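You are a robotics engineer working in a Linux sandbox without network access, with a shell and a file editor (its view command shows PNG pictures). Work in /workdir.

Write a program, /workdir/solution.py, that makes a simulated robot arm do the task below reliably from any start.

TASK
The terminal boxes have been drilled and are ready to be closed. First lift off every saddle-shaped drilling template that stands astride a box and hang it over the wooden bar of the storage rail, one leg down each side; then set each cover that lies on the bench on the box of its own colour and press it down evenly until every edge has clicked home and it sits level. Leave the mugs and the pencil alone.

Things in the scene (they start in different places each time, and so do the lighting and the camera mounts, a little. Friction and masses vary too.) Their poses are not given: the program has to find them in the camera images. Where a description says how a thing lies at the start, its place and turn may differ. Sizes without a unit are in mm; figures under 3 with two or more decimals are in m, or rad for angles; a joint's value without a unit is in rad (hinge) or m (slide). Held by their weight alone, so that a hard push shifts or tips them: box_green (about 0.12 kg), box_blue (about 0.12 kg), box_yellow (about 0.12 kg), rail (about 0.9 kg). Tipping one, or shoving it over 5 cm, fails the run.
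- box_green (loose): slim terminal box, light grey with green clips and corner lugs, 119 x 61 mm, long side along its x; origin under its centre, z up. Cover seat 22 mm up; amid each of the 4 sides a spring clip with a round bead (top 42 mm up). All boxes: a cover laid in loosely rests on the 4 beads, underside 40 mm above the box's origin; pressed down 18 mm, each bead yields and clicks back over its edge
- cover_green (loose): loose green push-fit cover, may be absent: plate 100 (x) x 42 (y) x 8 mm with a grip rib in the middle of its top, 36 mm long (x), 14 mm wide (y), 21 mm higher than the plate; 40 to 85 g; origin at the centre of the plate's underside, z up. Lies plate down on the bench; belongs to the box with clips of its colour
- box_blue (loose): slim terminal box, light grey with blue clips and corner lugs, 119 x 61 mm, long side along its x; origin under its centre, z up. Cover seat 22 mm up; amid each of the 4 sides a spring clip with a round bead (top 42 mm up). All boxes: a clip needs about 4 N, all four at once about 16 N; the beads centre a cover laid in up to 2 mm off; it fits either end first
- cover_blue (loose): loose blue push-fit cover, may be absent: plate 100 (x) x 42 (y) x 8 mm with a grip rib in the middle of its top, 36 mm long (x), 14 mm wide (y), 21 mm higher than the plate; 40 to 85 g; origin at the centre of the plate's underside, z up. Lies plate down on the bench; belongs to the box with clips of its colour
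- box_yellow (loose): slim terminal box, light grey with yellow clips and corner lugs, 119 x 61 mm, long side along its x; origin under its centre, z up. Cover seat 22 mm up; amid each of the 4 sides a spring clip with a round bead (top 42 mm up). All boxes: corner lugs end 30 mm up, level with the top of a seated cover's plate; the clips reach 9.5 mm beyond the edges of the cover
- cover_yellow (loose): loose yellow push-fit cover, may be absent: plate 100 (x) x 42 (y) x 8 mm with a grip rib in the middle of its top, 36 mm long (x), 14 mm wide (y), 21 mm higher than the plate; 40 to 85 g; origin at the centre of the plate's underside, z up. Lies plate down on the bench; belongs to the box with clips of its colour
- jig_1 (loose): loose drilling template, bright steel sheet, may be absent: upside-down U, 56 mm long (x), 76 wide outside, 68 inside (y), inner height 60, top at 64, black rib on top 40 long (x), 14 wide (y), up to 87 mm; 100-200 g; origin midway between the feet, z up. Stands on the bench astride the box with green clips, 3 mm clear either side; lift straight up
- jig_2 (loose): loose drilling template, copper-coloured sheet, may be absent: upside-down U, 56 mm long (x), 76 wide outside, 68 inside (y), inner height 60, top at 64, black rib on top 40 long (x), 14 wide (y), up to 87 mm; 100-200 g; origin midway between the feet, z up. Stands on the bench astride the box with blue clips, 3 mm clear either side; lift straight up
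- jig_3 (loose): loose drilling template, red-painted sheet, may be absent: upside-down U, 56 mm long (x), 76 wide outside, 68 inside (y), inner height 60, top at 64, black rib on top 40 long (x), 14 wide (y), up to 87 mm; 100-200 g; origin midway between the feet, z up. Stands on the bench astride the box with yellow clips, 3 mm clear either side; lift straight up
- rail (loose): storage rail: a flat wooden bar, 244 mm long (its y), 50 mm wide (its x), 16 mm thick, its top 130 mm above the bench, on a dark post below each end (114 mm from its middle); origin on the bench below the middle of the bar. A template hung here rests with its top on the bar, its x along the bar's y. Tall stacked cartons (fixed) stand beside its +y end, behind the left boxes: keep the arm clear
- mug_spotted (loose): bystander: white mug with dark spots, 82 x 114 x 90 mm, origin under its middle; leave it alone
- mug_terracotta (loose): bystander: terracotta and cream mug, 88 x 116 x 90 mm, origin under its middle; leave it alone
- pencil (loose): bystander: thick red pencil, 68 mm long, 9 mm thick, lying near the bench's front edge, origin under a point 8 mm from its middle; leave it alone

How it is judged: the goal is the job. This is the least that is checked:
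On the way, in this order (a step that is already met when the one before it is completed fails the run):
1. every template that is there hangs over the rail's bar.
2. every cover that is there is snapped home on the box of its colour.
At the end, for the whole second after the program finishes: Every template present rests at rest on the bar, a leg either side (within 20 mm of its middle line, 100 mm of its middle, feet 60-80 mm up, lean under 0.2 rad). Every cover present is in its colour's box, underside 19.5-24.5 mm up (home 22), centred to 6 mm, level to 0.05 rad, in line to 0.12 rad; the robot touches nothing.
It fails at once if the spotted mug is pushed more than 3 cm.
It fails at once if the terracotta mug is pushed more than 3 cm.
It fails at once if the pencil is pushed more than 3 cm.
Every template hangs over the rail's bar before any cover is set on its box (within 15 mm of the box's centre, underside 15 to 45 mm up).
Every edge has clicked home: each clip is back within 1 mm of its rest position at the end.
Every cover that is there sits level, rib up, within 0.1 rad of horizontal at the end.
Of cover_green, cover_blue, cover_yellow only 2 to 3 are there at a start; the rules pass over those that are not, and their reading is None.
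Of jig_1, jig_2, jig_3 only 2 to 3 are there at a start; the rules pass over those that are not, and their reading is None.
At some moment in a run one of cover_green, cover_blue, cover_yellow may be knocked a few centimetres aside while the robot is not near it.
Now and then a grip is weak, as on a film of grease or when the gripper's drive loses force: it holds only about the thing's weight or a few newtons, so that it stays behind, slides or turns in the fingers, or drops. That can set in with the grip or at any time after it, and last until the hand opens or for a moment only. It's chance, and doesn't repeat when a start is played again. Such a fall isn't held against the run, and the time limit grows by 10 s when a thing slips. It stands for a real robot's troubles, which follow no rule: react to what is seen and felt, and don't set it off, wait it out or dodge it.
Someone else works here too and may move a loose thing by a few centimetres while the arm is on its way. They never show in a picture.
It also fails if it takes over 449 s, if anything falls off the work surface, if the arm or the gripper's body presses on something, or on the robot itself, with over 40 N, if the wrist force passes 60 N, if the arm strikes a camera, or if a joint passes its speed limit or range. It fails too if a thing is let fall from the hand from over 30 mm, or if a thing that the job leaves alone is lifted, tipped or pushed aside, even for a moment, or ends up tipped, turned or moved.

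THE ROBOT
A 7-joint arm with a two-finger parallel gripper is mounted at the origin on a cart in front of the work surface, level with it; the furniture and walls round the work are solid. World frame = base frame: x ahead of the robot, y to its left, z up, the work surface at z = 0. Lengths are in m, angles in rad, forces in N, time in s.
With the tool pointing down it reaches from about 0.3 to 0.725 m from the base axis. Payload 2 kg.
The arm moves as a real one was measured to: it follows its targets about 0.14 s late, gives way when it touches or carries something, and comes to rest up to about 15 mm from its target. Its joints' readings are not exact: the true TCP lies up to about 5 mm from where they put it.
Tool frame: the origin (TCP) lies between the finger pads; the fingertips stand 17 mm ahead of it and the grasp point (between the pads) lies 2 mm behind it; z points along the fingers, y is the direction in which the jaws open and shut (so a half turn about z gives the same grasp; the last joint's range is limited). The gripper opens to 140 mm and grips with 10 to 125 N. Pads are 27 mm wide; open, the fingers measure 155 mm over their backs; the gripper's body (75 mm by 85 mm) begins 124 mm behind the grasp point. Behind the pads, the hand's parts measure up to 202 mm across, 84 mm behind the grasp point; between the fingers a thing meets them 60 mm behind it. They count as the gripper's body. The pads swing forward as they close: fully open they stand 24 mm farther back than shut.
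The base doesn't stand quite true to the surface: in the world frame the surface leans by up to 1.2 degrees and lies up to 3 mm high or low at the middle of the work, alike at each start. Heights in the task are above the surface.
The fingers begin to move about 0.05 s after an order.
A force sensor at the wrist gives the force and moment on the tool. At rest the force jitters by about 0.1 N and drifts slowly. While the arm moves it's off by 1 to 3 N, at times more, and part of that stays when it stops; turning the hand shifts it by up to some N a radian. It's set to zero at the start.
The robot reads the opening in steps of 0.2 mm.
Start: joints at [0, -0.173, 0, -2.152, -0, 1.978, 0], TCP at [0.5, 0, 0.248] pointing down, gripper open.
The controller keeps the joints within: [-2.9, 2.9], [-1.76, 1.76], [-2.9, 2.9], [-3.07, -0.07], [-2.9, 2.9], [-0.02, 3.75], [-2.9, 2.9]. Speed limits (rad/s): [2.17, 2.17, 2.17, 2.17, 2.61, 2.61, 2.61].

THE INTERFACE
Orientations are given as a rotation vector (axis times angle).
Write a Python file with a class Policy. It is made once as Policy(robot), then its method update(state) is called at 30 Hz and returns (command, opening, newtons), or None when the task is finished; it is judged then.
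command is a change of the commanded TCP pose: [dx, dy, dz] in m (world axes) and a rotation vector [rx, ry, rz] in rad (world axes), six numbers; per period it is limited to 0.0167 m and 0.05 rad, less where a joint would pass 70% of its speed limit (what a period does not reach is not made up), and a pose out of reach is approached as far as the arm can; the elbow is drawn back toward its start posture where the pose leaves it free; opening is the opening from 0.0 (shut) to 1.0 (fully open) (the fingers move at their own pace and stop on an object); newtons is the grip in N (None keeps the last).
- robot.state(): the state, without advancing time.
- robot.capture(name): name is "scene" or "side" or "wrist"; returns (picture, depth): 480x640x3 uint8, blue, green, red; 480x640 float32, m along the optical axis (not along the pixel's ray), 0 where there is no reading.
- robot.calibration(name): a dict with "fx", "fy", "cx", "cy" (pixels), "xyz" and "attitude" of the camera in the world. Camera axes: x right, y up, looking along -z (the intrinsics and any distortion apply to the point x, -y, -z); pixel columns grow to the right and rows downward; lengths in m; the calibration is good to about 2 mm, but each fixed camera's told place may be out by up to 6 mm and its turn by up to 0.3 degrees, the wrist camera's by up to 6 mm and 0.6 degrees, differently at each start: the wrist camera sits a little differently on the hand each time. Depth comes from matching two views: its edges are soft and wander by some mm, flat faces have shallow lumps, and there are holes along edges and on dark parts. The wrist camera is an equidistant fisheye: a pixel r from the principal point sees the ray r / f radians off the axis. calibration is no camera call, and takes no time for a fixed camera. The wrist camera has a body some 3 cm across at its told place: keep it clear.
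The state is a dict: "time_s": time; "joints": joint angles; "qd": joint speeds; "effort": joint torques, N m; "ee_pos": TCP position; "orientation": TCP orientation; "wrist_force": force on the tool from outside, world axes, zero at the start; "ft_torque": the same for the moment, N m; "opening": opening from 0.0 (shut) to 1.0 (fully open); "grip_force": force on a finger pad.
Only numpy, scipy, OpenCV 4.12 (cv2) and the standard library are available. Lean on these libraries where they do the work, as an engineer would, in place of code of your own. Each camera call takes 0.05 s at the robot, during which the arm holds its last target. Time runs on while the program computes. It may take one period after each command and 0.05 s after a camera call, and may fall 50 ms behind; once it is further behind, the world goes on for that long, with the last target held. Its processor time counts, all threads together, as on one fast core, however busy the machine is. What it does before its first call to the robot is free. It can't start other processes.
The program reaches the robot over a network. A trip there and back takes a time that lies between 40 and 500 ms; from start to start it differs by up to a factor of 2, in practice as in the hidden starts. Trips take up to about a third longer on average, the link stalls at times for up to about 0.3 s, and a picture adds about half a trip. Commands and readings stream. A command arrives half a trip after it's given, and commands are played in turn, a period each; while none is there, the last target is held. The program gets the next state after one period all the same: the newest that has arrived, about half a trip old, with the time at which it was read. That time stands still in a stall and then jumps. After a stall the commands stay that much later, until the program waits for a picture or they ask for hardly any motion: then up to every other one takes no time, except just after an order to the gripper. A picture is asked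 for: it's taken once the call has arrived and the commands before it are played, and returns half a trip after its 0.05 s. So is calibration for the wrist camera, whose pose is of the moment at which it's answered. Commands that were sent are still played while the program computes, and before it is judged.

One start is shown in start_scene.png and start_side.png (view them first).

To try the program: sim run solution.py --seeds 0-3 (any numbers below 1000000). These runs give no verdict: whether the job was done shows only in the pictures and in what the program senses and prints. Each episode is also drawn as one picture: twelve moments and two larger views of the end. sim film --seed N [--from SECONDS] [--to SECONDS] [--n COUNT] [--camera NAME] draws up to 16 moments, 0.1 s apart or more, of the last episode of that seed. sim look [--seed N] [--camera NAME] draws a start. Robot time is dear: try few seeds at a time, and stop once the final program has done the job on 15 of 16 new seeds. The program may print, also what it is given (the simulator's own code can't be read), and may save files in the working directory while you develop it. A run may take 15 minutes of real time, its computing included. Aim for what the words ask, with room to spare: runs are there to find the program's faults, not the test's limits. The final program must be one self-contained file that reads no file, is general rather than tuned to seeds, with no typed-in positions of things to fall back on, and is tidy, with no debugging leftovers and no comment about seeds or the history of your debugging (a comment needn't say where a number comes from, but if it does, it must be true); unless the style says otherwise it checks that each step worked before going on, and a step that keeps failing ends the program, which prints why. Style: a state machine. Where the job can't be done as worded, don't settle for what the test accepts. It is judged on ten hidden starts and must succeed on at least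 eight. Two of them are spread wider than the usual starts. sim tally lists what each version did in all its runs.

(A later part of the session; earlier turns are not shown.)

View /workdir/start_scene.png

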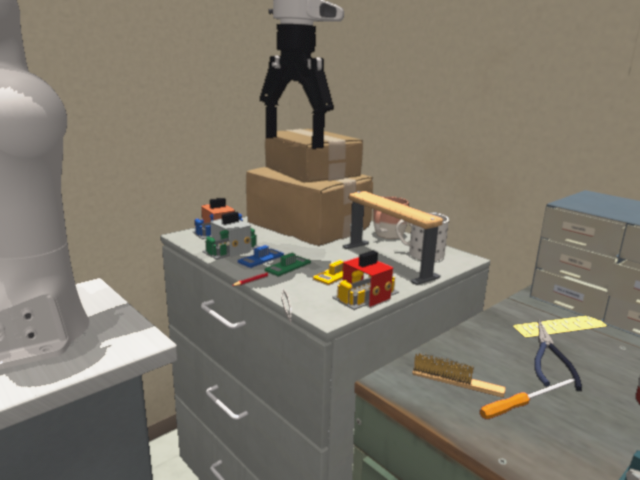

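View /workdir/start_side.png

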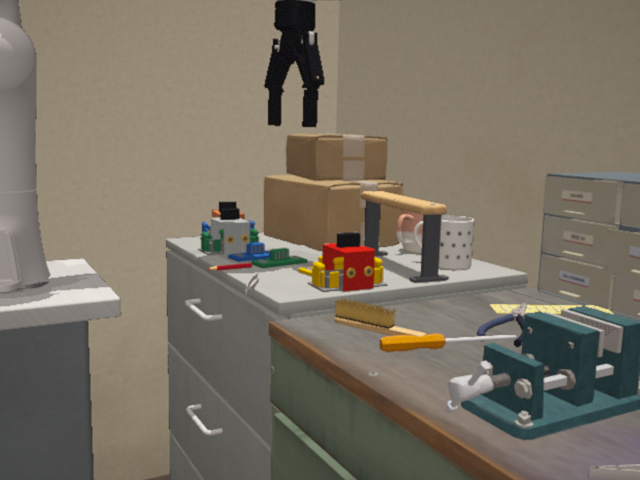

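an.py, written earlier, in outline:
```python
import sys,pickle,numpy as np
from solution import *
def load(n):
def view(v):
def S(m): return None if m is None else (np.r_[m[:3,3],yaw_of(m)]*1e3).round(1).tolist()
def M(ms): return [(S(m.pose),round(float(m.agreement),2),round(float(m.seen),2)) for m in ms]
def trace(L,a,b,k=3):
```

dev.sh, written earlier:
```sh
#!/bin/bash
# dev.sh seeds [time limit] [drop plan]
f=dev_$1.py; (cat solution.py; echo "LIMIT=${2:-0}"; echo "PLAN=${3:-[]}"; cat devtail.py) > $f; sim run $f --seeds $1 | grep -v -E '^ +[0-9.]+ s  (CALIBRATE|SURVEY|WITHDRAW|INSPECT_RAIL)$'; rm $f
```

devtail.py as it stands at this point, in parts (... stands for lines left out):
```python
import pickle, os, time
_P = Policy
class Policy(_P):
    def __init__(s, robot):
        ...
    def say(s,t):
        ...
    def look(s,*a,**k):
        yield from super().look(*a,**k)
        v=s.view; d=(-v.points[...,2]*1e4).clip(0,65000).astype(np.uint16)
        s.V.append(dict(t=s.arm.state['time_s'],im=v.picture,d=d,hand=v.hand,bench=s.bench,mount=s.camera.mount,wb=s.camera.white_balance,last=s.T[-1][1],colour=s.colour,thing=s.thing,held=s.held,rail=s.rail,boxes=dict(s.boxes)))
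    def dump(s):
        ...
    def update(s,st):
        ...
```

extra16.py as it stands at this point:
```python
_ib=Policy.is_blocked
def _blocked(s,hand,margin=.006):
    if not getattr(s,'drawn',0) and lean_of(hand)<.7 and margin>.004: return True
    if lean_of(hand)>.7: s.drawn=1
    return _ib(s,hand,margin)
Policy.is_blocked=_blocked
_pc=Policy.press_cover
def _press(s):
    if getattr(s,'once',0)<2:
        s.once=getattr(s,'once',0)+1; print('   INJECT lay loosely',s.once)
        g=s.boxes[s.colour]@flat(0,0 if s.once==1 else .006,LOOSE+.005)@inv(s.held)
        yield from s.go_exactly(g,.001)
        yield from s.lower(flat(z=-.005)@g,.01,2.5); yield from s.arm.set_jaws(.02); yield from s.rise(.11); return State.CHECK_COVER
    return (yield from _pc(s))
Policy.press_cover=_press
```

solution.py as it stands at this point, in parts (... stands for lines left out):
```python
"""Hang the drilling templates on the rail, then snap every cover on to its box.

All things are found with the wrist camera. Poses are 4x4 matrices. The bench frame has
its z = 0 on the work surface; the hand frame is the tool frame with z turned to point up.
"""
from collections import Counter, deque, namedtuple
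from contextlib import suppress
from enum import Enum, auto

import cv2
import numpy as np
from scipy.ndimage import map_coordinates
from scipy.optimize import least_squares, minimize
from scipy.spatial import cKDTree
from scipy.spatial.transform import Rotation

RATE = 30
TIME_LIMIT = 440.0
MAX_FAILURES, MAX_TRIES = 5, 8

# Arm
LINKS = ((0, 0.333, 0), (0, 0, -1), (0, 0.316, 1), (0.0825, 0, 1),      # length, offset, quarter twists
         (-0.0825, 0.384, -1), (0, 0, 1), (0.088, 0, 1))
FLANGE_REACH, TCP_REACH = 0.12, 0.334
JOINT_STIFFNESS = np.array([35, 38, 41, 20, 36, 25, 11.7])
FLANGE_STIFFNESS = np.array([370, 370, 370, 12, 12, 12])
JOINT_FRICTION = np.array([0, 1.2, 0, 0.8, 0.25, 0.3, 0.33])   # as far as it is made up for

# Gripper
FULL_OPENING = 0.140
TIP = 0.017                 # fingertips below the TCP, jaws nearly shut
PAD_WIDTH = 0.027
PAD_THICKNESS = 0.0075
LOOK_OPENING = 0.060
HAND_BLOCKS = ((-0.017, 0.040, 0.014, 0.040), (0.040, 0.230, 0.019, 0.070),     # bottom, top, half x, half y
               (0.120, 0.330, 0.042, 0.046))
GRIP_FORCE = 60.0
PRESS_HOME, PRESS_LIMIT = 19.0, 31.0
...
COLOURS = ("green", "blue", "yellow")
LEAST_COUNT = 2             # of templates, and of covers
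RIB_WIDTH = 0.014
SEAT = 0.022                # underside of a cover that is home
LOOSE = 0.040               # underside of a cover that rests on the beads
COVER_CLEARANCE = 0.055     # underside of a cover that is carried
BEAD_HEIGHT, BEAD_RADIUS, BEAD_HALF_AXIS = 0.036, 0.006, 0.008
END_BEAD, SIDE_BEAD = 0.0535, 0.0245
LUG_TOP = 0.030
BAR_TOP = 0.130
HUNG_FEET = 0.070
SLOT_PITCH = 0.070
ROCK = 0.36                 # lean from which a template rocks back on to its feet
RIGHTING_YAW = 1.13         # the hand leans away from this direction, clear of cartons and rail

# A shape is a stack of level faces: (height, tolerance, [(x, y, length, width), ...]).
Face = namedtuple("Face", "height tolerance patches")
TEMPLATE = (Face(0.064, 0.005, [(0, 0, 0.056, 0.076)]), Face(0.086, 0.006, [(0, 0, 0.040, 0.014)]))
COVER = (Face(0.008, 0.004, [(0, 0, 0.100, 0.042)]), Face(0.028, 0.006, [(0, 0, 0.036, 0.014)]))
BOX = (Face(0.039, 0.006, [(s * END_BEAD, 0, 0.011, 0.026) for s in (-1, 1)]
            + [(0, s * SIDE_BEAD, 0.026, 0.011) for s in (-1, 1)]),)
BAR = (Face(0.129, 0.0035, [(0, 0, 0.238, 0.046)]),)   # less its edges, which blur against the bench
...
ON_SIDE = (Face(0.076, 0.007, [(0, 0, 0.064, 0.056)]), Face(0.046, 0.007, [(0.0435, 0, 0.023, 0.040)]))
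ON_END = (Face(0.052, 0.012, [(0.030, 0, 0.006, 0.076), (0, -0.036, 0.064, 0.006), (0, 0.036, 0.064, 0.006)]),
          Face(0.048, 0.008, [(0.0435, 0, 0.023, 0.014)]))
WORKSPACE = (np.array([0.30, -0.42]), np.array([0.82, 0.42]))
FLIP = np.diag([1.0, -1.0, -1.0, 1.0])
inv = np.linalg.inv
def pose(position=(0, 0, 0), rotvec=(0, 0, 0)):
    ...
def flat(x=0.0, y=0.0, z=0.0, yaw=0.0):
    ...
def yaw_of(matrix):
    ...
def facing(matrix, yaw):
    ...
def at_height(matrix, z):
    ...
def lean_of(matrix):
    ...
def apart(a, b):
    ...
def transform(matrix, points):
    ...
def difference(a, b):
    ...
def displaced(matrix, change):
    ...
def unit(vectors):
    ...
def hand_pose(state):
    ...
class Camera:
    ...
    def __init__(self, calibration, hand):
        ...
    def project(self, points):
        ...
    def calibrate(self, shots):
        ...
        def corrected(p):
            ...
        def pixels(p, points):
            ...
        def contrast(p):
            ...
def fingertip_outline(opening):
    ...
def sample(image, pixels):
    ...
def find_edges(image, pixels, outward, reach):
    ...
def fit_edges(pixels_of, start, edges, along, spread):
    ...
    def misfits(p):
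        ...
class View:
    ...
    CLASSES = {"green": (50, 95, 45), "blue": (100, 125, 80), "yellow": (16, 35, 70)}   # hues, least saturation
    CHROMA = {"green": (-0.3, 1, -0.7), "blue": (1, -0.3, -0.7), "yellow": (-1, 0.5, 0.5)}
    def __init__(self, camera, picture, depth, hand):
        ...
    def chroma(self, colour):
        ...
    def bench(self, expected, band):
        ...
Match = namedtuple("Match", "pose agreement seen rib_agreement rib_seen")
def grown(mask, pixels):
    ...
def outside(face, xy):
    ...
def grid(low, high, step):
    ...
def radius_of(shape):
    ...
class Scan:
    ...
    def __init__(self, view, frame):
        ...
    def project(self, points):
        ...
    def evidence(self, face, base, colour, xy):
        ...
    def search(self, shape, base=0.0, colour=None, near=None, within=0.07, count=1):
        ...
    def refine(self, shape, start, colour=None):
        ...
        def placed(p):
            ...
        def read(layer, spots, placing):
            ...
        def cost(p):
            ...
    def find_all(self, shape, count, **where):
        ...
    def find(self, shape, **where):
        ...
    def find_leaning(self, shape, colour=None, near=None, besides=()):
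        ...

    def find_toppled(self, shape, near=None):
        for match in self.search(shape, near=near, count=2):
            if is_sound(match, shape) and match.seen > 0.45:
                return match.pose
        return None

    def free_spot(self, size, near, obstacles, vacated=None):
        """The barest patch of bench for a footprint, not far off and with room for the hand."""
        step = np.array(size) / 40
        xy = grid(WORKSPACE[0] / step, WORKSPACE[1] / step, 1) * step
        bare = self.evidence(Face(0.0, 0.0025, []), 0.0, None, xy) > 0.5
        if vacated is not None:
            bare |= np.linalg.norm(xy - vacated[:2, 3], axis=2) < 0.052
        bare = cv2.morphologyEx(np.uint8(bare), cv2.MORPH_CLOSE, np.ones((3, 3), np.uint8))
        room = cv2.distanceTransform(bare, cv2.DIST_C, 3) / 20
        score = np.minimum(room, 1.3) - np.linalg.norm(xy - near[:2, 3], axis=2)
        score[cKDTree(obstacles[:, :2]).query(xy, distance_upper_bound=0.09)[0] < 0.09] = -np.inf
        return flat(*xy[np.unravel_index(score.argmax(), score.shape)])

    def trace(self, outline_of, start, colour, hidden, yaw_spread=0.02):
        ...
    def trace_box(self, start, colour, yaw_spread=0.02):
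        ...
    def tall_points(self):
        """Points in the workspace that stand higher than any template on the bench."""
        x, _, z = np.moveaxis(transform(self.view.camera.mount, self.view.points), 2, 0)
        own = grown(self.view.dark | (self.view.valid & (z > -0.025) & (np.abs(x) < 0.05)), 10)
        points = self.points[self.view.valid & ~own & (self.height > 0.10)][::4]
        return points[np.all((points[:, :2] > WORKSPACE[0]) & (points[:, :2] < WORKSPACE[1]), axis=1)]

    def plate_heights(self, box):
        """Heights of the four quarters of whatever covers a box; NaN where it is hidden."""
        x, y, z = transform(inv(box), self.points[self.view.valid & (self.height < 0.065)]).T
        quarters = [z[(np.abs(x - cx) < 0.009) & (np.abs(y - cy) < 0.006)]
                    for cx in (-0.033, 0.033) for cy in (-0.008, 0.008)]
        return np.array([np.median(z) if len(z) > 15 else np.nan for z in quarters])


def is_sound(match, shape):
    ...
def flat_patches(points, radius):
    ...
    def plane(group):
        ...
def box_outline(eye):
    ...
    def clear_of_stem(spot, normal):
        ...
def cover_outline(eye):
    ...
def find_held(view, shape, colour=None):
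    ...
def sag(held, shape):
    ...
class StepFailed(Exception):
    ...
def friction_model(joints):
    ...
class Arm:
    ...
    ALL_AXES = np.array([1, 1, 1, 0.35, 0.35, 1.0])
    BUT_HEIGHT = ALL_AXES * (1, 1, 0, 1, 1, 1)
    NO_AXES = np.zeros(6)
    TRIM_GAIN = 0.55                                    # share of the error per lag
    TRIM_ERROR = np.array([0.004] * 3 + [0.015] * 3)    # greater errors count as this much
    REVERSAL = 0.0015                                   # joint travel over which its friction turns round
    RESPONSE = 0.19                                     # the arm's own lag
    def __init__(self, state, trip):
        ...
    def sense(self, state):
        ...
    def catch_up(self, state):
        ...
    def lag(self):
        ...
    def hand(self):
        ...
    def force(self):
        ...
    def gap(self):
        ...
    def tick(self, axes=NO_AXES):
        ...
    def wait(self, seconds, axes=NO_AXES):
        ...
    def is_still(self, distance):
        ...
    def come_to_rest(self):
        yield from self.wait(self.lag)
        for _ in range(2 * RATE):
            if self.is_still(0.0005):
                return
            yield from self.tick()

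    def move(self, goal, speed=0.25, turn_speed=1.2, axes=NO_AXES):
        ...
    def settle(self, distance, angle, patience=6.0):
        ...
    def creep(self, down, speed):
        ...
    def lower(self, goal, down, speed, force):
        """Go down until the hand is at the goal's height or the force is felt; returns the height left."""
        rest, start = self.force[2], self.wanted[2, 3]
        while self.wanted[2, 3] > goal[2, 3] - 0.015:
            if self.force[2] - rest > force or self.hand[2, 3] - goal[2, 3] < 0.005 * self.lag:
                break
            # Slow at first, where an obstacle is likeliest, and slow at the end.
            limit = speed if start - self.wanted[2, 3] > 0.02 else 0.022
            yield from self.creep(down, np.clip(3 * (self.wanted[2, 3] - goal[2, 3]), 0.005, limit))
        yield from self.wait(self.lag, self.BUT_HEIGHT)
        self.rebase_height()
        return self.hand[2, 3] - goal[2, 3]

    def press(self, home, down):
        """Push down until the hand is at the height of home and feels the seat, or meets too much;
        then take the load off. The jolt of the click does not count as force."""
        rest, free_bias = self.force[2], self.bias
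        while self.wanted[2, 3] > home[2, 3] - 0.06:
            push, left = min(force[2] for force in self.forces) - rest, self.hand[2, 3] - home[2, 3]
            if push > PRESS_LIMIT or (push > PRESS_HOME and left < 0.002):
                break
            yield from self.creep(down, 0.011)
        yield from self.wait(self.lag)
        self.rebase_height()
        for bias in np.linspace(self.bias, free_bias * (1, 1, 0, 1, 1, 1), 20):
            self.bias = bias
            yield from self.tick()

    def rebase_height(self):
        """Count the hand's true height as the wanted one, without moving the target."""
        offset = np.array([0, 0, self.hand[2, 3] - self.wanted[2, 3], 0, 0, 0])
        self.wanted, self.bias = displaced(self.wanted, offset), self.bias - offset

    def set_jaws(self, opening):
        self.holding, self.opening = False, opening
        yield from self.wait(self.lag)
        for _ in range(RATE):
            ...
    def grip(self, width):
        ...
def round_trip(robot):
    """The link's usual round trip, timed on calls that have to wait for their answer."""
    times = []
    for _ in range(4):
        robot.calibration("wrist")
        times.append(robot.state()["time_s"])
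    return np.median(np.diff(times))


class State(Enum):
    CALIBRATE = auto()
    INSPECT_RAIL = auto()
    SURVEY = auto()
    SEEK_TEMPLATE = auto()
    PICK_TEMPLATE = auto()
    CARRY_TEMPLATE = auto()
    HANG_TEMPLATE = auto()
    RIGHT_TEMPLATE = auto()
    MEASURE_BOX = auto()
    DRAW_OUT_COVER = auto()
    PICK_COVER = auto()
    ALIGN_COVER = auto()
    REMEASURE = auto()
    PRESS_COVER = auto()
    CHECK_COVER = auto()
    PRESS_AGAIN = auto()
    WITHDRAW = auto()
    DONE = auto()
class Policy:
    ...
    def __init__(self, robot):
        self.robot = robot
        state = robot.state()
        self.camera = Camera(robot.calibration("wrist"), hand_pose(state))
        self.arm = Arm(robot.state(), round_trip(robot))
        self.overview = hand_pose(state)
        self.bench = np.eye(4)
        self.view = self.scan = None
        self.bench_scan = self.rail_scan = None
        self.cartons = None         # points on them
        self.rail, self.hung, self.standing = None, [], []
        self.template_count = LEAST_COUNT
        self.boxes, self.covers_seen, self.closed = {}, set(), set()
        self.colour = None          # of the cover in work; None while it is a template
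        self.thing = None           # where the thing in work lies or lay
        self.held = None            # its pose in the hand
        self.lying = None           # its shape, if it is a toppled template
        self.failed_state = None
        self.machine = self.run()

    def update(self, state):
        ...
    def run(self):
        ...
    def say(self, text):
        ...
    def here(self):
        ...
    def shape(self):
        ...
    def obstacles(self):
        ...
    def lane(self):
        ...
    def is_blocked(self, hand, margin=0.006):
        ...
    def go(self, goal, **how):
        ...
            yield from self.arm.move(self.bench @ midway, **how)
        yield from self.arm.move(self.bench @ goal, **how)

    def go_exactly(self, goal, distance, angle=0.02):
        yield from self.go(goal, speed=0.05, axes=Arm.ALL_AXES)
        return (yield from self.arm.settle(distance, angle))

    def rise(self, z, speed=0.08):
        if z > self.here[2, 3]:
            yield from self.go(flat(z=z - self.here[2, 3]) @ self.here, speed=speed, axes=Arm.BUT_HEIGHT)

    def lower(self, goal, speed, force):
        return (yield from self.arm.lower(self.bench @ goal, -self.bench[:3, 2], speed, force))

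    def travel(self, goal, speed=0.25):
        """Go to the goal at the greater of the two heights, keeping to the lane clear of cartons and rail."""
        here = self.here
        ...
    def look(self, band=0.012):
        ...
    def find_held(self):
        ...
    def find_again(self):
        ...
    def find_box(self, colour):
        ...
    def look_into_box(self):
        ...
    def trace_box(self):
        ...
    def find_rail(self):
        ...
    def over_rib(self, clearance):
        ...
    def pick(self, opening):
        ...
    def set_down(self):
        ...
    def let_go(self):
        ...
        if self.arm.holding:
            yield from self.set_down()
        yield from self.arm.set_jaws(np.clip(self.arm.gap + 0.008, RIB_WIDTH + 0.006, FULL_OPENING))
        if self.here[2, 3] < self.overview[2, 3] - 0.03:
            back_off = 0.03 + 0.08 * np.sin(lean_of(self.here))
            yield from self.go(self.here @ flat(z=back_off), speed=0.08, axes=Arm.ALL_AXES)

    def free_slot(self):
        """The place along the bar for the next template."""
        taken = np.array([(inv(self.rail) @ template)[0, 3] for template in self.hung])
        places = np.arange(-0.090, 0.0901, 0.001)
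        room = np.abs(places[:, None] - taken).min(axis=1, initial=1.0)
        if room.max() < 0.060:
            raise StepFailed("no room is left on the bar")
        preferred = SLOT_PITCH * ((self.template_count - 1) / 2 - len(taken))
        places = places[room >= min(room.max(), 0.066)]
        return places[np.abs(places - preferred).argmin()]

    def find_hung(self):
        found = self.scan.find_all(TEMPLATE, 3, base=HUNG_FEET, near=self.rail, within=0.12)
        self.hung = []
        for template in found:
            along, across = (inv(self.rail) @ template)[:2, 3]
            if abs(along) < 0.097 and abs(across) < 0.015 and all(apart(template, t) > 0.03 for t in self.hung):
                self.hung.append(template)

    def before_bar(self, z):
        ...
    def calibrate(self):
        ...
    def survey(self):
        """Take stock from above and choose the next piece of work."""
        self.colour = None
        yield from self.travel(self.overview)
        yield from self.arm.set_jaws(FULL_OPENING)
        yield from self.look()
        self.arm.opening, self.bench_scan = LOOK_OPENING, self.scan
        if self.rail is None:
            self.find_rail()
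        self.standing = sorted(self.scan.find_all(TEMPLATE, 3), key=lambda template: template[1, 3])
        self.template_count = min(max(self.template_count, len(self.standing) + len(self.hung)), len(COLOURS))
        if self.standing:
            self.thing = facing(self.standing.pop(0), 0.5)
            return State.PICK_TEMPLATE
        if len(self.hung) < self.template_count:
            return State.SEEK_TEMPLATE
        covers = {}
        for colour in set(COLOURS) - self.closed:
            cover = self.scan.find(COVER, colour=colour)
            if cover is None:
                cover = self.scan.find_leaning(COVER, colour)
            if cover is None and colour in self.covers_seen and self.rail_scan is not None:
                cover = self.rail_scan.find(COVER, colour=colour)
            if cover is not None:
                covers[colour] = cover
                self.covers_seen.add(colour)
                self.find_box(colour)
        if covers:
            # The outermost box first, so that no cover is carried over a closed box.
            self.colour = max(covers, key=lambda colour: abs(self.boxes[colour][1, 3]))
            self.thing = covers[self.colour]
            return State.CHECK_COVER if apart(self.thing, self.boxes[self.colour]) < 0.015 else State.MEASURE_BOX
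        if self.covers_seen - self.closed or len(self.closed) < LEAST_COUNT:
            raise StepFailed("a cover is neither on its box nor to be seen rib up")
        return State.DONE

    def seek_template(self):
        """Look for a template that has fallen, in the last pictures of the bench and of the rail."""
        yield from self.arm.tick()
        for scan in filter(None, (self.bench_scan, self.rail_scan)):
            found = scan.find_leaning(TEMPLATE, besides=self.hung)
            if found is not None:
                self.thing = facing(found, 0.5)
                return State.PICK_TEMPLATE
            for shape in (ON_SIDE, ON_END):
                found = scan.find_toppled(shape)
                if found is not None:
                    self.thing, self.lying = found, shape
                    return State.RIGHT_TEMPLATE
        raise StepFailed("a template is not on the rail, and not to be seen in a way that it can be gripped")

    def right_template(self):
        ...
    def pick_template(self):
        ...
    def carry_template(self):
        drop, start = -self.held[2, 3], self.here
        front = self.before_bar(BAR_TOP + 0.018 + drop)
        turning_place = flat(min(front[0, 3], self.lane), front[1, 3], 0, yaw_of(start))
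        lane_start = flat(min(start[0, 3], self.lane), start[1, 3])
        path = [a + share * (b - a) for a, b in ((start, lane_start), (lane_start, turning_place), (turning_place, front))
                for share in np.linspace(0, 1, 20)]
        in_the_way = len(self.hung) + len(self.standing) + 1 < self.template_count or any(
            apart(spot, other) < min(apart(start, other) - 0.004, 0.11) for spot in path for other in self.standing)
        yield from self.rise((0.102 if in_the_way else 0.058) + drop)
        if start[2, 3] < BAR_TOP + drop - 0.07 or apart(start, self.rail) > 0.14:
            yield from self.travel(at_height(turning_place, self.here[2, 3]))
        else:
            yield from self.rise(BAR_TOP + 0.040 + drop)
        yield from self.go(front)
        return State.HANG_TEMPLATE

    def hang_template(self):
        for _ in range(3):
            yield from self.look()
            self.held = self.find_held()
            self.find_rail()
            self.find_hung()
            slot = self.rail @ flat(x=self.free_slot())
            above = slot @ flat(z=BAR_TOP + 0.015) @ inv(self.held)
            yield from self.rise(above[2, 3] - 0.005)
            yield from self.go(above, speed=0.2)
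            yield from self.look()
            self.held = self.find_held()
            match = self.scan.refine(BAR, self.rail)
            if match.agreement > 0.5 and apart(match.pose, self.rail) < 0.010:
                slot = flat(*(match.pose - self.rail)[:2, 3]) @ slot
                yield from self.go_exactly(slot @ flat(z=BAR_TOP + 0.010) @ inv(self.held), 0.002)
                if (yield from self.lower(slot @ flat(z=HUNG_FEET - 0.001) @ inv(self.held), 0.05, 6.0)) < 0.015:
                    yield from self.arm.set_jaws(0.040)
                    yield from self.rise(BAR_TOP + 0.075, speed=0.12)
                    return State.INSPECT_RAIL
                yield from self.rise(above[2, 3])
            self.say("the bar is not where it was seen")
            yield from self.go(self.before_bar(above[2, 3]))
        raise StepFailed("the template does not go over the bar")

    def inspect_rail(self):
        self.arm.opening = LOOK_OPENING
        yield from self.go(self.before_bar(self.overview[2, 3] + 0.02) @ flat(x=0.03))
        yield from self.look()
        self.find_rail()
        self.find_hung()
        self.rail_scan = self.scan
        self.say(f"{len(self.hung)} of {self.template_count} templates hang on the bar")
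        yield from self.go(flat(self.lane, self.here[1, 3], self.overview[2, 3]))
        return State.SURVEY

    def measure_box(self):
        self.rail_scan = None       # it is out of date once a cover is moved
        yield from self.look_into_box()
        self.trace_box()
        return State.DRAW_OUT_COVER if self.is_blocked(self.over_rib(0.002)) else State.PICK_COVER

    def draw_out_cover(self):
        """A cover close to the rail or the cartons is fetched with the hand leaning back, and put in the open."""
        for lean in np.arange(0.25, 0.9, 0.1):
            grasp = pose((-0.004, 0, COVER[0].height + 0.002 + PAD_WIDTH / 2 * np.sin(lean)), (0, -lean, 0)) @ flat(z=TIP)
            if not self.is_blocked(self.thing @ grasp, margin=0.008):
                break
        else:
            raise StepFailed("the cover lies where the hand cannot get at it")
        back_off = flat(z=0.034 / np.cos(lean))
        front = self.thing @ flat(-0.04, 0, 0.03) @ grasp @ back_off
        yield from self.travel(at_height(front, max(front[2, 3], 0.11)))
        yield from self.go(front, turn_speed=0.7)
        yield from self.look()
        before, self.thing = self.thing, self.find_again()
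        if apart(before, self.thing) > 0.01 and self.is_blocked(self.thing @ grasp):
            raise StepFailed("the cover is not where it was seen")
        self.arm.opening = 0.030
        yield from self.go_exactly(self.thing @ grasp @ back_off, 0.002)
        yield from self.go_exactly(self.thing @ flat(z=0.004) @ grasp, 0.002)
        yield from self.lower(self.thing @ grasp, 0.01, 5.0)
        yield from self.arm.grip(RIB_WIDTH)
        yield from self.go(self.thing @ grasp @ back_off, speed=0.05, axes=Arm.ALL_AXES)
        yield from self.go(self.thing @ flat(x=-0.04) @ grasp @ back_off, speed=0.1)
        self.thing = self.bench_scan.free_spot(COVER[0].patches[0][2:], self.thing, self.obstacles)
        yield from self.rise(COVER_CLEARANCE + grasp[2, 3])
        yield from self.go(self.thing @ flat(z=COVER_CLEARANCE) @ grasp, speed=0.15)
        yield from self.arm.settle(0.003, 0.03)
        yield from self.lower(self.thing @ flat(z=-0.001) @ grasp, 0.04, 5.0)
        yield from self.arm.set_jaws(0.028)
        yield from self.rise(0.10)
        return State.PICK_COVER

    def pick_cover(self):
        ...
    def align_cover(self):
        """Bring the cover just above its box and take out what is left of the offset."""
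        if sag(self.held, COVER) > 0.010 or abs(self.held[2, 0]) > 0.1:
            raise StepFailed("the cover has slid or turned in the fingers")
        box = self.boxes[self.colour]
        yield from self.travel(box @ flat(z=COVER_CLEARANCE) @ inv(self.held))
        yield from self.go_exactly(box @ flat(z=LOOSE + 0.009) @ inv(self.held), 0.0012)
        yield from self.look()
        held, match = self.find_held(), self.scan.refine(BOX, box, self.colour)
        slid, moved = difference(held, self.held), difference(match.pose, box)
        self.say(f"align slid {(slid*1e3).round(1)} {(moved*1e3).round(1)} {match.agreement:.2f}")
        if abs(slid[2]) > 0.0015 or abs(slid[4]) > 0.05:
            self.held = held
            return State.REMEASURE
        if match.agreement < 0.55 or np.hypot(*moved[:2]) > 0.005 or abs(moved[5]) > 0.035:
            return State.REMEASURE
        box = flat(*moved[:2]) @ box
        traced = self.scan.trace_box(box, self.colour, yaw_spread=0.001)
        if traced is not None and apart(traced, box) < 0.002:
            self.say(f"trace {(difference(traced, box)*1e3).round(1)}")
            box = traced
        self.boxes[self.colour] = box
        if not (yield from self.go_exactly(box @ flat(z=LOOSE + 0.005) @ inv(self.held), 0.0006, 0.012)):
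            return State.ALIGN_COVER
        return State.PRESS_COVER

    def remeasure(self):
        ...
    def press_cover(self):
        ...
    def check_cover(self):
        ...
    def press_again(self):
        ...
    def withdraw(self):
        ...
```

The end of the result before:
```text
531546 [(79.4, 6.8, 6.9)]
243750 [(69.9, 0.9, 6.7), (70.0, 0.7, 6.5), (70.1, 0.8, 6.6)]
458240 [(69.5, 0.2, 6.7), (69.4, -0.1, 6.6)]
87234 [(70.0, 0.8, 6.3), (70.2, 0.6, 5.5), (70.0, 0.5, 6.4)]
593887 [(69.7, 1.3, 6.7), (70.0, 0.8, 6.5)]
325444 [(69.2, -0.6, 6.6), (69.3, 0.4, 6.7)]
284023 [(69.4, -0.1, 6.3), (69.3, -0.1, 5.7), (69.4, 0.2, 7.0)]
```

```bash
cd /workdir && python3 - <<'E'
s=open('solution.py').read()
def rep(a,b,n=1):
    global s
    assert s.count(a)==n,(a,s.count(a))
    s=s.replace(a,b)
rep("from enum import Enum, auto\n","from enum import Enum, auto\nfrom itertools import combinations\n")
rep("""HUNG_FEET = 0.070
SLOT_PITCH = 0.070
""","""HUNG_FEET = 0.070
BAR_CLEARANCE = 0.154       # feet of a template that is carried over the bar
TEMPLATE_LENGTH = 0.056
LEG_OUTSIDE = 0.038         # from the template's middle
LEG_PLAY = 0.006            # how far from the bar's middle line a template may be hung
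""")
rep("""        yield from self.wait(self.lag, self.BUT_HEIGHT)
        self.rebase_height()
""","""        yield from self.wait(self.lag, self.BUT_HEIGHT)
        self.rebase(self.hand[2, 3] - self.wanted[2, 3])
""")
rep("""        yield from self.wait(self.lag)
        self.rebase_height()
""","""        yield from self.wait(self.lag)
        self.rebase(self.hand[2, 3] - self.wanted[2, 3])
""")
rep('''    def rebase_height(self):
        """Count the hand's true height as the wanted one, without moving the target."""
        offset = np.array([0, 0, self.hand[2, 3] - self.wanted[2, 3], 0, 0, 0])
''','''    def rebase(self, height):
        """Raise the wanted pose at the cost of the bias, so that the target does not move."""
        offset = np.array([0, 0, height, 0, 0, 0])
''')
rep("""    def rise(self, z, speed=0.08):
        if z > self.here[2, 3]:
""","""    def rise(self, z, speed=0.08):
        \"\"\"Go straight up, taking off whatever presses the hand down.\"\"\"
        self.arm.rebase(min(self.arm.bias[2], 0))
        if z > self.here[2, 3]:
""")
rep("""    CALIBRATE = auto()
    INSPECT_RAIL = auto()
    SURVEY = auto()
""","""    CALIBRATE = auto()
    SURVEY = auto()
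    FIND_MUGS = auto()
""")
rep("""    HANG_TEMPLATE = auto()
""","""    HANG_TEMPLATE = auto()
    INSPECT_RAIL = auto()
""")
rep("""        self.cartons = None         # points on them
""","""        self.cartons = self.mugs = None     # points on them
""")
a=s.index("    def free_slot(self):"); b=s.index("    def find_hung(self):")
s=s[:a]+'''    def room_behind(self, place):
        """How far the mugs are from the bar's middle line, at a template's place along it."""
        along, across, _ = transform(inv(self.rail), self.mugs).T
        return np.min(-across[np.abs(along - place) < TEMPLATE_LENGTH / 2 + 0.003], initial=0.1)

    def free_place(self):
        """The place along the bar for the next template, from the layout of all that are still to
        be hung which keeps farthest from the mugs, from each other and from the bar's ends."""
        def risk(clearance):
            return np.exp(-clearance / 0.003).sum(axis=-1)

        places = np.arange(-0.092, 0.081, 0.004)
        taken = np.array([(inv(self.rail) @ template)[0, 3] for template in self.hung])
        gaps = np.abs(places[:, None] - taken) - TEMPLATE_LENGTH
        behind = np.array([self.room_behind(place) for place in places]) - LEG_OUTSIDE + LEG_PLAY
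        risks = risk(np.c_[gaps, behind, (0.1 - np.abs(places)) / 2])
        free = np.flatnonzero(np.all(gaps > 0.002, axis=1))
        for count in range(max(self.template_count - len(taken), 1), 0, -1):
            layouts = np.array(list(combinations(free, count)), int).reshape(-1, count)
            between = np.diff(places[layouts], axis=1) - TEMPLATE_LENGTH
            total = np.where(np.all(between > 0.002, axis=1), risks[layouts].sum(axis=1) + risk(between), np.inf)
            if np.isfinite(total).any():
                return places[layouts[total.argmin(), -1]]
        raise StepFailed("no room is left on the bar")

'''+s[b:]
rep("""            self.find_rail()
        self.standing = sorted""","""            self.find_rail()
        if self.mugs is None:
            return State.FIND_MUGS
        self.standing = sorted""")
rep("""    def seek_template(self):
""",'''    def find_mugs(self):
        """Look down behind the bar, where the templates' far legs will hang."""
        front = self.before_bar(self.overview[2, 3]) @ flat(x=0.015)
        yield from self.go(front)
        self.arm.opening = FULL_OPENING
        yield from self.go(self.rail @ flat(0.050, -0.015, 0.215))
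        yield from self.look()
        self.find_rail()
        self.mugs = self.scan.points_behind(self.rail)
        self.arm.opening = LOOK_OPENING
        yield from self.go(front)
        return State.SURVEY

    def seek_template(self):
''')
rep("""    def plate_heights(self, box):
""",'''    def points_behind(self, rail):
        """Points behind the bar that are high enough to meet a hanging leg. Stray ones are left out."""
        edges = grown(self.view.dark | (self.view.valid & (self.height > 0.11)), 3)
        points = self.points[self.view.valid & ~edges & (self.height > HUNG_FEET - 0.010)]
        along, across, _ = transform(inv(rail), points).T
        points = points[(np.abs(along) < 0.16) & (across < -0.027) & (across > -0.11)]
        return points[cKDTree(points).query_ball_point(points, 0.004, return_length=True) > 10]

    def plate_heights(self, box):
''')
rep("front = self.before_bar(BAR_TOP + 0.018 + drop)","front = self.before_bar(BAR_CLEARANCE + drop)")
a=s.index("    def hang_template(self):"); b=s.index("    def measure_box(self):")
s=s[:a]+'''    def hang_template(self):
        """Find a place from in front of the bar, check it from above, and lower the template over it."""
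        yield from self.look()
        self.held = self.find_held()
        self.find_rail()
        self.find_hung()
        place = self.free_place()
        above = self.rail @ flat(place, 0, BAR_CLEARANCE) @ inv(self.held)
        yield from self.rise(above[2, 3] - 0.005)
        yield from self.go(above, speed=0.2)
        yield from self.look()
        self.held = self.find_held()
        match = self.scan.refine(BAR, self.rail)
        if match.agreement > 0.5 and apart(match.pose, self.rail) < 0.010:
            self.rail = flat(*(match.pose - self.rail)[:2, 3]) @ self.rail
            slot = self.rail @ flat(place, np.clip(LEG_OUTSIDE + 0.006 - self.room_behind(place), 0, LEG_PLAY))
            yield from self.go_exactly(slot @ flat(z=BAR_TOP + 0.012) @ inv(self.held), 0.002)
            left = yield from self.lower(slot @ flat(z=HUNG_FEET - 0.001) @ inv(self.held), 0.05, 5.0)
            if left > 0.004:
                yield from self.look()
                self.held = self.find_held()
            feet = (inv(self.bench) @ self.arm.hand @ self.held)[2, 3]
            if left <= 0.004 or feet < HUNG_FEET + 0.003:
                yield from self.arm.set_jaws(0.040)
                yield from self.rise(BAR_TOP + 0.075, speed=0.12)
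                return State.INSPECT_RAIL
            self.say(f"a leg meets something {feet * 1000:.0f} mm up")
            if feet < BAR_TOP - 0.030:
                self.mugs = np.vstack([self.mugs, transform(slot, np.array([0, -0.030, feet]))])
        else:
            self.say("the bar is not where it was seen")
        yield from self.rise(BAR_CLEARANCE - self.held[2, 3])
        yield from self.arm.settle(0.004, 0.05)
        yield from self.go(self.before_bar(self.here[2, 3]))
        return State.HANG_TEMPLATE

    def inspect_rail(self):
        """Count the templates on the bar. One that hangs awry is taken up again."""
        self.arm.opening = LOOK_OPENING
        yield from self.go(self.before_bar(self.overview[2, 3] + 0.02) @ flat(x=0.03))
        yield from self.look()
        self.find_rail()
        self.find_hung()
        self.rail_scan = self.scan
        self.say(f"{len(self.hung)} of {self.template_count} templates hang on the bar")
        if len(self.hung) + len(self.standing) < self.template_count:
            awry = self.scan.find_leaning(TEMPLATE, besides=self.hung)
            if awry is not None and awry[2, 3] > HUNG_FEET - 0.015:
                self.thing = facing(awry, np.pi / 2)
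                return State.PICK_TEMPLATE
        yield from self.go(flat(self.lane, self.here[1, 3], self.overview[2, 3]))
        return State.SURVEY

'''+s[b:]
rep("""        self.say(f"align slid {(slid*1e3).round(1)} {(moved*1e3).round(1)} {match.agreement:.2f}")
""","")
rep("""            self.say(f"trace {(difference(traced, box)*1e3).round(1)}")
""","")
rep("for _ in range(3):","for _ in range(3):",0) if False else None
open('solution.py','w').write(s)
E
sed -i 's/rail=s.rail,/rail=s.rail,mugs=s.mugs,/' devtail.py
cat > extra_place.py <<'E'

_fp=Policy.free_place
def _free(s):
    p=_fp(s); print('   place %.0f room %.1f'%(p*1e3,s.room_behind(p)*1e3),[round(s.room_behind(q)*1e3) for q in np.arange(-.09,.091,.015)]); return p
Policy.free_place=_free
E
cat extra16.py extra_place.py > extra16b.py
(./dev.sh 16 0 "[]" extra16b.py > o16.txt 2>&1 &  ./dev.sh 18 0 "[]" extra_place.py > o18.txt 2>&1; wait); cat o16.txt o18.txt
```

```text
seed 16: stopped at 160.73 s: the arm or the gripper's body pressed on something with over 40 N (160.73 s, 6.65 s of it while the program computed)
  peaks (forces smoothed over 0.04 s; joint_speed as a share of its limit): {'wrist_N': 6.13, 'joint_speed': 0.7}; upsets: ['rail was moved 20 mm at 8.8 s']
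  printed:
       6.0 s  FIND_MUGS
       place 72 room 35.6 [36, 36, 36, 36, 36, 38, 47, 47, 47, 37, 36, 36, 36]
      42.6 s  1 of 3 templates hang on the bar
      56.7 s  PICK_TEMPLATE failed: the grip is weak
       place 0 room 46.6 [36, 36, 36, 36, 36, 38, 47, 47, 47, 37, 35, 35, 35]
      89.1 s  2 of 3 templates hang on the bar
       place -72 room 36.0 [36, 36, 36, 36, 36, 38, 46, 47, 47, 37, 36, 36, 36]
     123.4 s  3 of 3 templates hang on the bar
     133.0 s  DRAW_OUT_COVER
seed 16 drawn, picture: /workdir/pics/film_32_16.png
1 run
seed 18: ran (214.27 s, 11.01 s of it while the program computed)
  peaks (forces smoothed over 0.04 s; joint_speed as a share of its limit): {'wrist_N': 22.39, 'joint_speed': 0.5}; upsets: ['cover_blue knocked at 8.5 s', 'rail was moved 35 mm at 9.7 s']
  printed:
       6.5 s  FIND_MUGS
       place 44 room 62.8 [82, 82, 80, 67, 67, 67, 67, 100, 90, 61, 52, 38, 38]
      43.1 s  1 of 2 templates hang on the bar
      57.2 s  PICK_TEMPLATE failed: the grip is weak
       place -44 room 67.7 [82, 82, 81, 68, 68, 68, 68, 100, 83, 62, 53, 38, 38]
      93.3 s  2 of 2 templates hang on the bar
     102.4 s  PICK_COVER
     113.8 s  PICK_COVER failed: the grip has gone weak
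     124.9 s  PICK_COVER
     136.1 s  ALIGN_COVER
     153.4 s  the blue cover's underside is [22.4 22.4 22.4 22.2] mm up
     162.5 s  PICK_COVER
     171.9 s  PICK_COVER failed: the grip is weak
     180.6 s  PICK_COVER
     191.8 s  ALIGN_COVER
     208.4 s  the yellow cover's underside is [22.4 22.3 22.3 22.1] mm up
     212.0 s  the job is done
    LOG data/r_974694.pkl
seed 18 drawn, picture: /workdir/pics/film_33_18.png
1 run
```

```bash
cd /workdir && sim film --seed 16 --from 138 --to 160.7 --n 12 --camera side; sim film --seed 16 --from 150 --to 160.7 --n 8 --camera scene; ls -t pics | head -3
```

View /workdir/pics/film_32_16.png

```text
picture: /workdir/pics/part_2_16.png
picture: /workdir/pics/part_3_16.png
part_3_16.png
part_2_16.png
film_33_18.png
```

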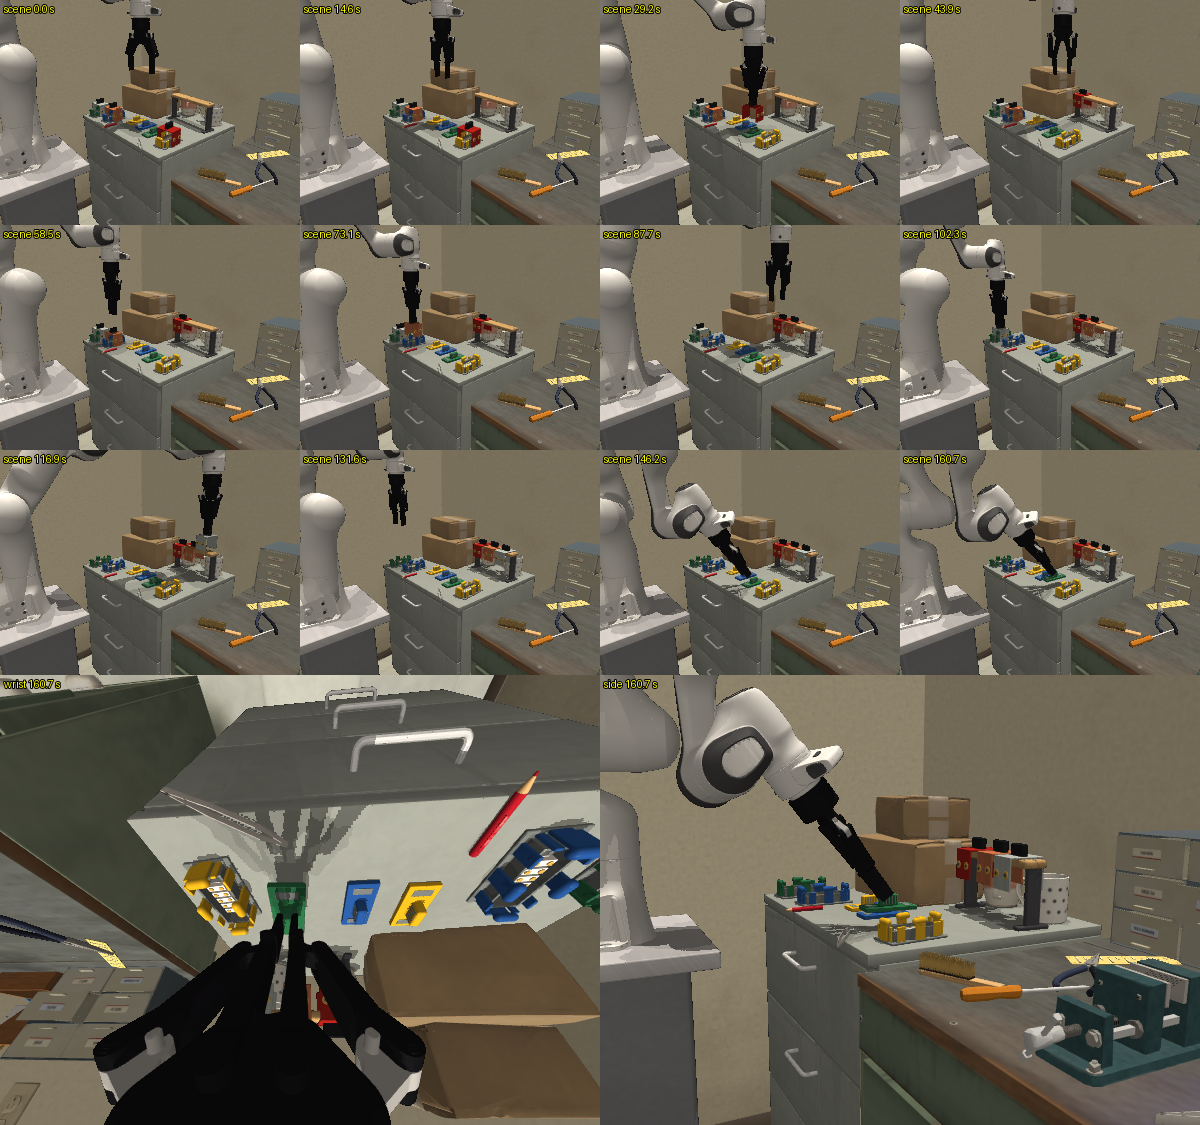

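View /workdir/pics/part_3_16.png

```bash
cd /workdir && cat kin.py; python3 - <<'E'
from an import *
L,V,T=load(87234)
for (t0,a),(t1,b) in zip(T,T[1:]):
    if a=='DRAW_OUT_COVER':
        for l in [l for l in L if t0<l[0]['time_s']<t1][::45]:
            h=hand_pose(l[0]); print(round(l[0]['time_s'],1),h[:3,3]*1e3,round(lean_of(h),2),np.round(l[0]['joints'],2).tolist())
E
```

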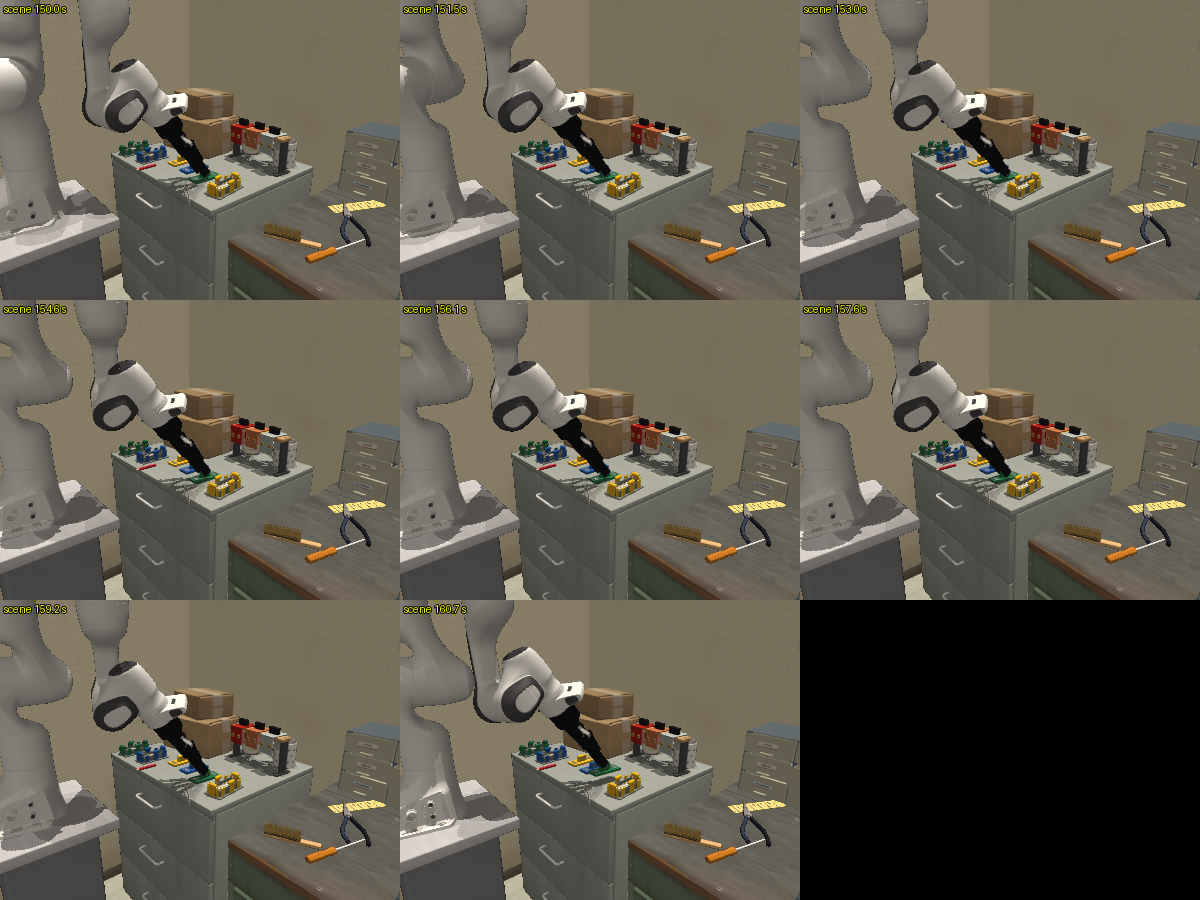

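```text
import numpy as np
from scipy.spatial.transform import Rotation as R
DH=[(0,.333,0),(0,0,-np.pi/2),(0,.316,np.pi/2),(.0825,0,np.pi/2),(-.0825,.384,-np.pi/2),(0,0,np.pi/2),(.088,0,np.pi/2)]
def fk(q,L=.107):
    T=np.eye(4);ax=[];o=[]
    for (a,d,al),t in zip(DH,q):
        ca,sa,c,s=np.cos(al),np.sin(al),np.cos(t),np.sin(t)
        T=T@np.array([[c,-s,0,a],[s*ca,c*ca,-sa,-sa*d],[s*sa,c*sa,ca,ca*d],[0,0,0,1]]);ax.append(T[:3,2]);o.append(T[:3,3])
    p=T[:3,3]+L*T[:3,2];ax=np.array(ax)
    return p,T[:3,:3],np.vstack([np.cross(ax,p-np.array(o)).T,ax.T])
142.9 [449.9 274.9 107.7] 0.02 [0.36, 0.06, 0.17, -2.26, 0.02, 2.32, 0.53]
144.4 [467.5 150.2 109.5] 0.01 [0.31, -0.04, -0.01, -2.38, 0.02, 2.34, 0.31]
145.9 [495.8 -92.8 106.9] 0.01 [0.02, 0.0, -0.21, -2.34, 0.02, 2.34, -0.16]
148.2 [512.5 -91.6  87.0] 0.25 [-0.06, -0.06, -0.13, -2.57, 0.11, 2.75, -0.25]
149.7 [551.8 -98.5  65.1] 0.25 [-0.1, 0.09, -0.08, -2.45, 0.14, 2.79, -0.25]
151.2 [560.1 -97.9  36.4] 0.25 [-0.15, 0.18, -0.03, -2.43, 0.16, 2.85, -0.28]
152.7 [562.2 -97.9  30.7] 0.25 [-0.18, 0.2, 0.0, -2.43, 0.16, 2.87, -0.28]
154.2 [560.1 -96.0  43.1] 0.25 [-0.19, 0.16, 0.01, -2.43, 0.16, 2.84, -0.28]
155.7 [514.9 -90.4  75.7] 0.25 [-0.19, -0.02, 0.01, -2.57, 0.16, 2.78, -0.28]
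157.2 [ 486.7 -146.0   80.6] 0.24 [-0.24, -0.07, -0.08, -2.6, 0.21, 2.75, -0.5]
158.7 [ 485.2 -143.9   73.7] 0.25 [-0.24, -0.06, -0.07, -2.61, 0.23, 2.78, -0.52]
160.2 [ 485.4 -144.6   32.2] 0.25 [-0.25, 0.06, -0.04, -2.62, 0.35, 2.89, -0.61]
161.7 [ 488.7 -146.1   31.3] 0.25 [-0.28, 0.07, -0.01, -2.61, 0.35, 2.9, -0.61]
```

```bash
cd /workdir && python3 - <<'E'
s=open('solution.py').read()
def rep(a,b,n=1):
    global s
    assert s.count(a)==n,(a,s.count(a))
    s=s.replace(a,b)
rep("FLANGE_REACH, TCP_REACH = 0.12, 0.334\n","FLANGE_REACH, TCP_REACH = 0.12, 0.334\nWRIST_RADIUS = 0.23         # nearer to the base axis the wrist may meet the shoulder\n")
rep("""    def free_spot(self, size, near, obstacles, vacated=None):
        \"\"\"The barest patch of bench for a footprint, not far off and with room for the hand.\"\"\"""",
"""    def free_spot(self, size, near, obstacles, vacated=None, least_reach=0.0):
        \"\"\"The barest patch of bench for a footprint, not far off and with room for the hand.\"\"\"""")
rep("""< 0.09] = -np.inf
        return flat(""","""< 0.09] = -np.inf
        score[np.linalg.norm(xy, axis=2) < least_reach] = -np.inf
        return flat(""")
a=s.index("        for lean in np.arange(0.25, 0.9, 0.1):"); b=s.index("        yield from self.travel(at_height(front, max(front[2, 3], 0.11)))")
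s=s[:a]+'''        for lean in (0.25, 0.35, 0.45, 0.55):
            tips = (-0.004, 0, COVER[0].height + 0.002 + PAD_WIDTH / 2 * np.sin(lean))
            grasp, back_off = pose(tips, (0, -lean, 0)) @ flat(z=TIP), flat(z=0.034 / np.cos(lean))
            front = self.thing @ flat(-0.04, 0, 0.03) @ grasp @ back_off
            least_reach = WRIST_RADIUS + TCP_REACH * np.sin(lean) + LINKS[-1][0] * np.cos(lean)
            if not self.is_blocked(self.thing @ grasp, margin=0.008) and apart(front, flat()) > least_reach:
                break
        else:
            raise StepFailed("the cover lies where the hand cannot get at it")
'''+s[b:]
rep("""        self.thing = self.bench_scan.free_spot(COVER[0].patches[0][2:], self.thing, self.obstacles)
""","""        self.thing = self.bench_scan.free_spot(COVER[0].patches[0][2:], self.thing, self.obstacles,
                                               least_reach=least_reach - grasp[0, 3])
""")
rep('''        front = self.before_bar(self.overview[2, 3]) @ flat(x=0.015)
        yield from self.go(front)
        self.arm.opening = FULL_OPENING
        yield from self.go(self.rail @ flat(0.050, -0.015, 0.215))
        yield from self.look()
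        self.find_rail()
        self.mugs = self.scan.points_behind(self.rail)
        self.arm.opening = LOOK_OPENING
        yield from self.go(front)
''','''        yield from self.go(self.before_bar(self.overview[2, 3]))
        self.arm.opening = FULL_OPENING
        for _ in range(3):
            before = self.rail
            yield from self.go(self.rail @ flat(0.050, -0.015, 0.215))
            yield from self.look()
            self.find_rail()
            if apart(before, self.rail) < 0.008:
                break
        self.mugs = self.scan.points_behind(self.rail)
        self.arm.opening = LOOK_OPENING
        yield from self.go(self.before_bar(self.overview[2, 3]))
''')
open('solution.py','w').write(s)
E
sed -i 's/<\.7 and margin/<.5 and margin/; s/lean_of(hand)>\.7/lean_of(hand)>.5/' extra16.py
cat extra16.py extra_place.py > extra16b.py
sed -n '/^_pc=/,$p' extra16.py > extra_pa.py; cat extra_place.py >> extra_pa.py
cat > extra_lean.py <<'E'
_ib=Policy.is_blocked
def _blocked(s,hand,margin=.006):
    if margin>.007 and lean_of(hand)<.5: return True
    return _ib(s,hand,margin)
Policy.is_blocked=_blocked
E
cat extra_place.py >> extra_lean.py
(./dev.sh 16 0 "[]" extra_pa.py > o16.txt 2>&1 &  ./dev.sh 11 0 "[]" extra_lean.py > o11.txt 2>&1; wait); cat o16.txt o11.txt
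```

```text
seed 16: ran (231.67 s, 15.79 s of it while the program computed)
  peaks (forces smoothed over 0.04 s; joint_speed as a share of its limit): {'wrist_N': 34.7, 'joint_speed': 0.51}; upsets: ['rail was moved 20 mm at 8.8 s']
  printed:
       6.0 s  FIND_MUGS
       place 40 room 52.1 [37, 37, 37, 37, 37, 39, 47, 48, 48, 35, 34, 34, 34]
      45.4 s  1 of 3 templates hang on the bar
       place -24 room 36.8 [37, 36, 36, 36, 36, 39, 47, 47, 47, 35, 34, 34, 34]
      76.8 s  2 of 3 templates hang on the bar
       place -88 room 36.7 [37, 37, 37, 37, 37, 39, 47, 48, 48, 35, 34, 34, 34]
     112.2 s  3 of 3 templates hang on the bar
     121.8 s  PICK_COVER
     133.5 s  ALIGN_COVER
       INJECT lay loosely 1
     146.3 s  the green cover's underside is [40.5 40.6 40.6 40.9] mm up
     146.3 s  PRESS_AGAIN
     157.1 s  the green cover's underside is [24.2 23.8 38.2 37.7] mm up
     157.1 s  CHECK_COVER failed: the cover is not on its box
     167.9 s  the green cover's underside is [24.1 24.  38.2 37.7] mm up
     167.9 s  PICK_COVER
     177.0 s  ALIGN_COVER
     177.0 s  ALIGN_COVER failed: the cover has slid or turned in the fingers
     186.7 s  SURVEY failed: the green box is not seen
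     191.1 s  3 of 3 templates hang on the bar
     195.4 s  SURVEY failed: the green box is not seen
     199.9 s  3 of 3 templates hang on the bar
     204.3 s  SURVEY failed: the green box is not seen
     208.7 s  3 of 3 templates hang on the bar
     213.1 s  SURVEY failed: the green box is not seen
     217.8 s  3 of 3 templates hang on the bar
     222.1 s  SURVEY failed: the blue box is not seen
     227.4 s  3 of 3 templates hang on the bar
     230.1 s  giving up at SURVEY: the blue box is not seen
    LOG data/r_531546.pkl
seed 16 drawn, picture: /workdir/pics/film_34_16.png
1 run
seed 11: ran (271.85 s, 10.52 s of it while the program computed)
  peaks (forces smoothed over 0.04 s; joint_speed as a share of its limit): {'wrist_N': 24.72, 'joint_speed': 0.68}; upsets: ['cover_yellow knocked at 26.8 s']
  printed:
       6.1 s  FIND_MUGS
      24.9 s  PICK_TEMPLATE failed: the grip is weak
       place 72 room 73.9 [100, 100, 100, 100, 100, 100, 100, 100, 100, 100, 74, 74, 74]
      56.7 s  1 of 3 templates hang on the bar
       place 0 room 100.0 [100, 100, 100, 100, 100, 100, 100, 100, 100, 100, 74, 74, 74]
      89.0 s  2 of 3 templates hang on the bar
       place -72 room 100.0 [100, 100, 100, 100, 100, 100, 100, 100, 100, 100, 74, 74, 74]
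     124.9 s  3 of 3 templates hang on the bar
     134.8 s  DRAW_OUT_COVER
     156.2 s  PICK_COVER
     169.0 s  ALIGN_COVER
     187.6 s  the yellow cover's underside is [22.1 22.2 22.2 22.3] mm up
     197.4 s  PICK_COVER
     210.1 s  ALIGN_COVER
     227.1 s  the blue cover's underside is [22.2 22.3 22.2 22.3] mm up
     235.6 s  PICK_COVER
     247.5 s  ALIGN_COVER
     265.6 s  the green cover's underside is [22.3 22.3 22.4 22.3] mm up
     269.6 s  the job is done
    LOG data/r_87234.pkl
seed 11 drawn, picture: /workdir/pics/film_35_11.png
1 run
```

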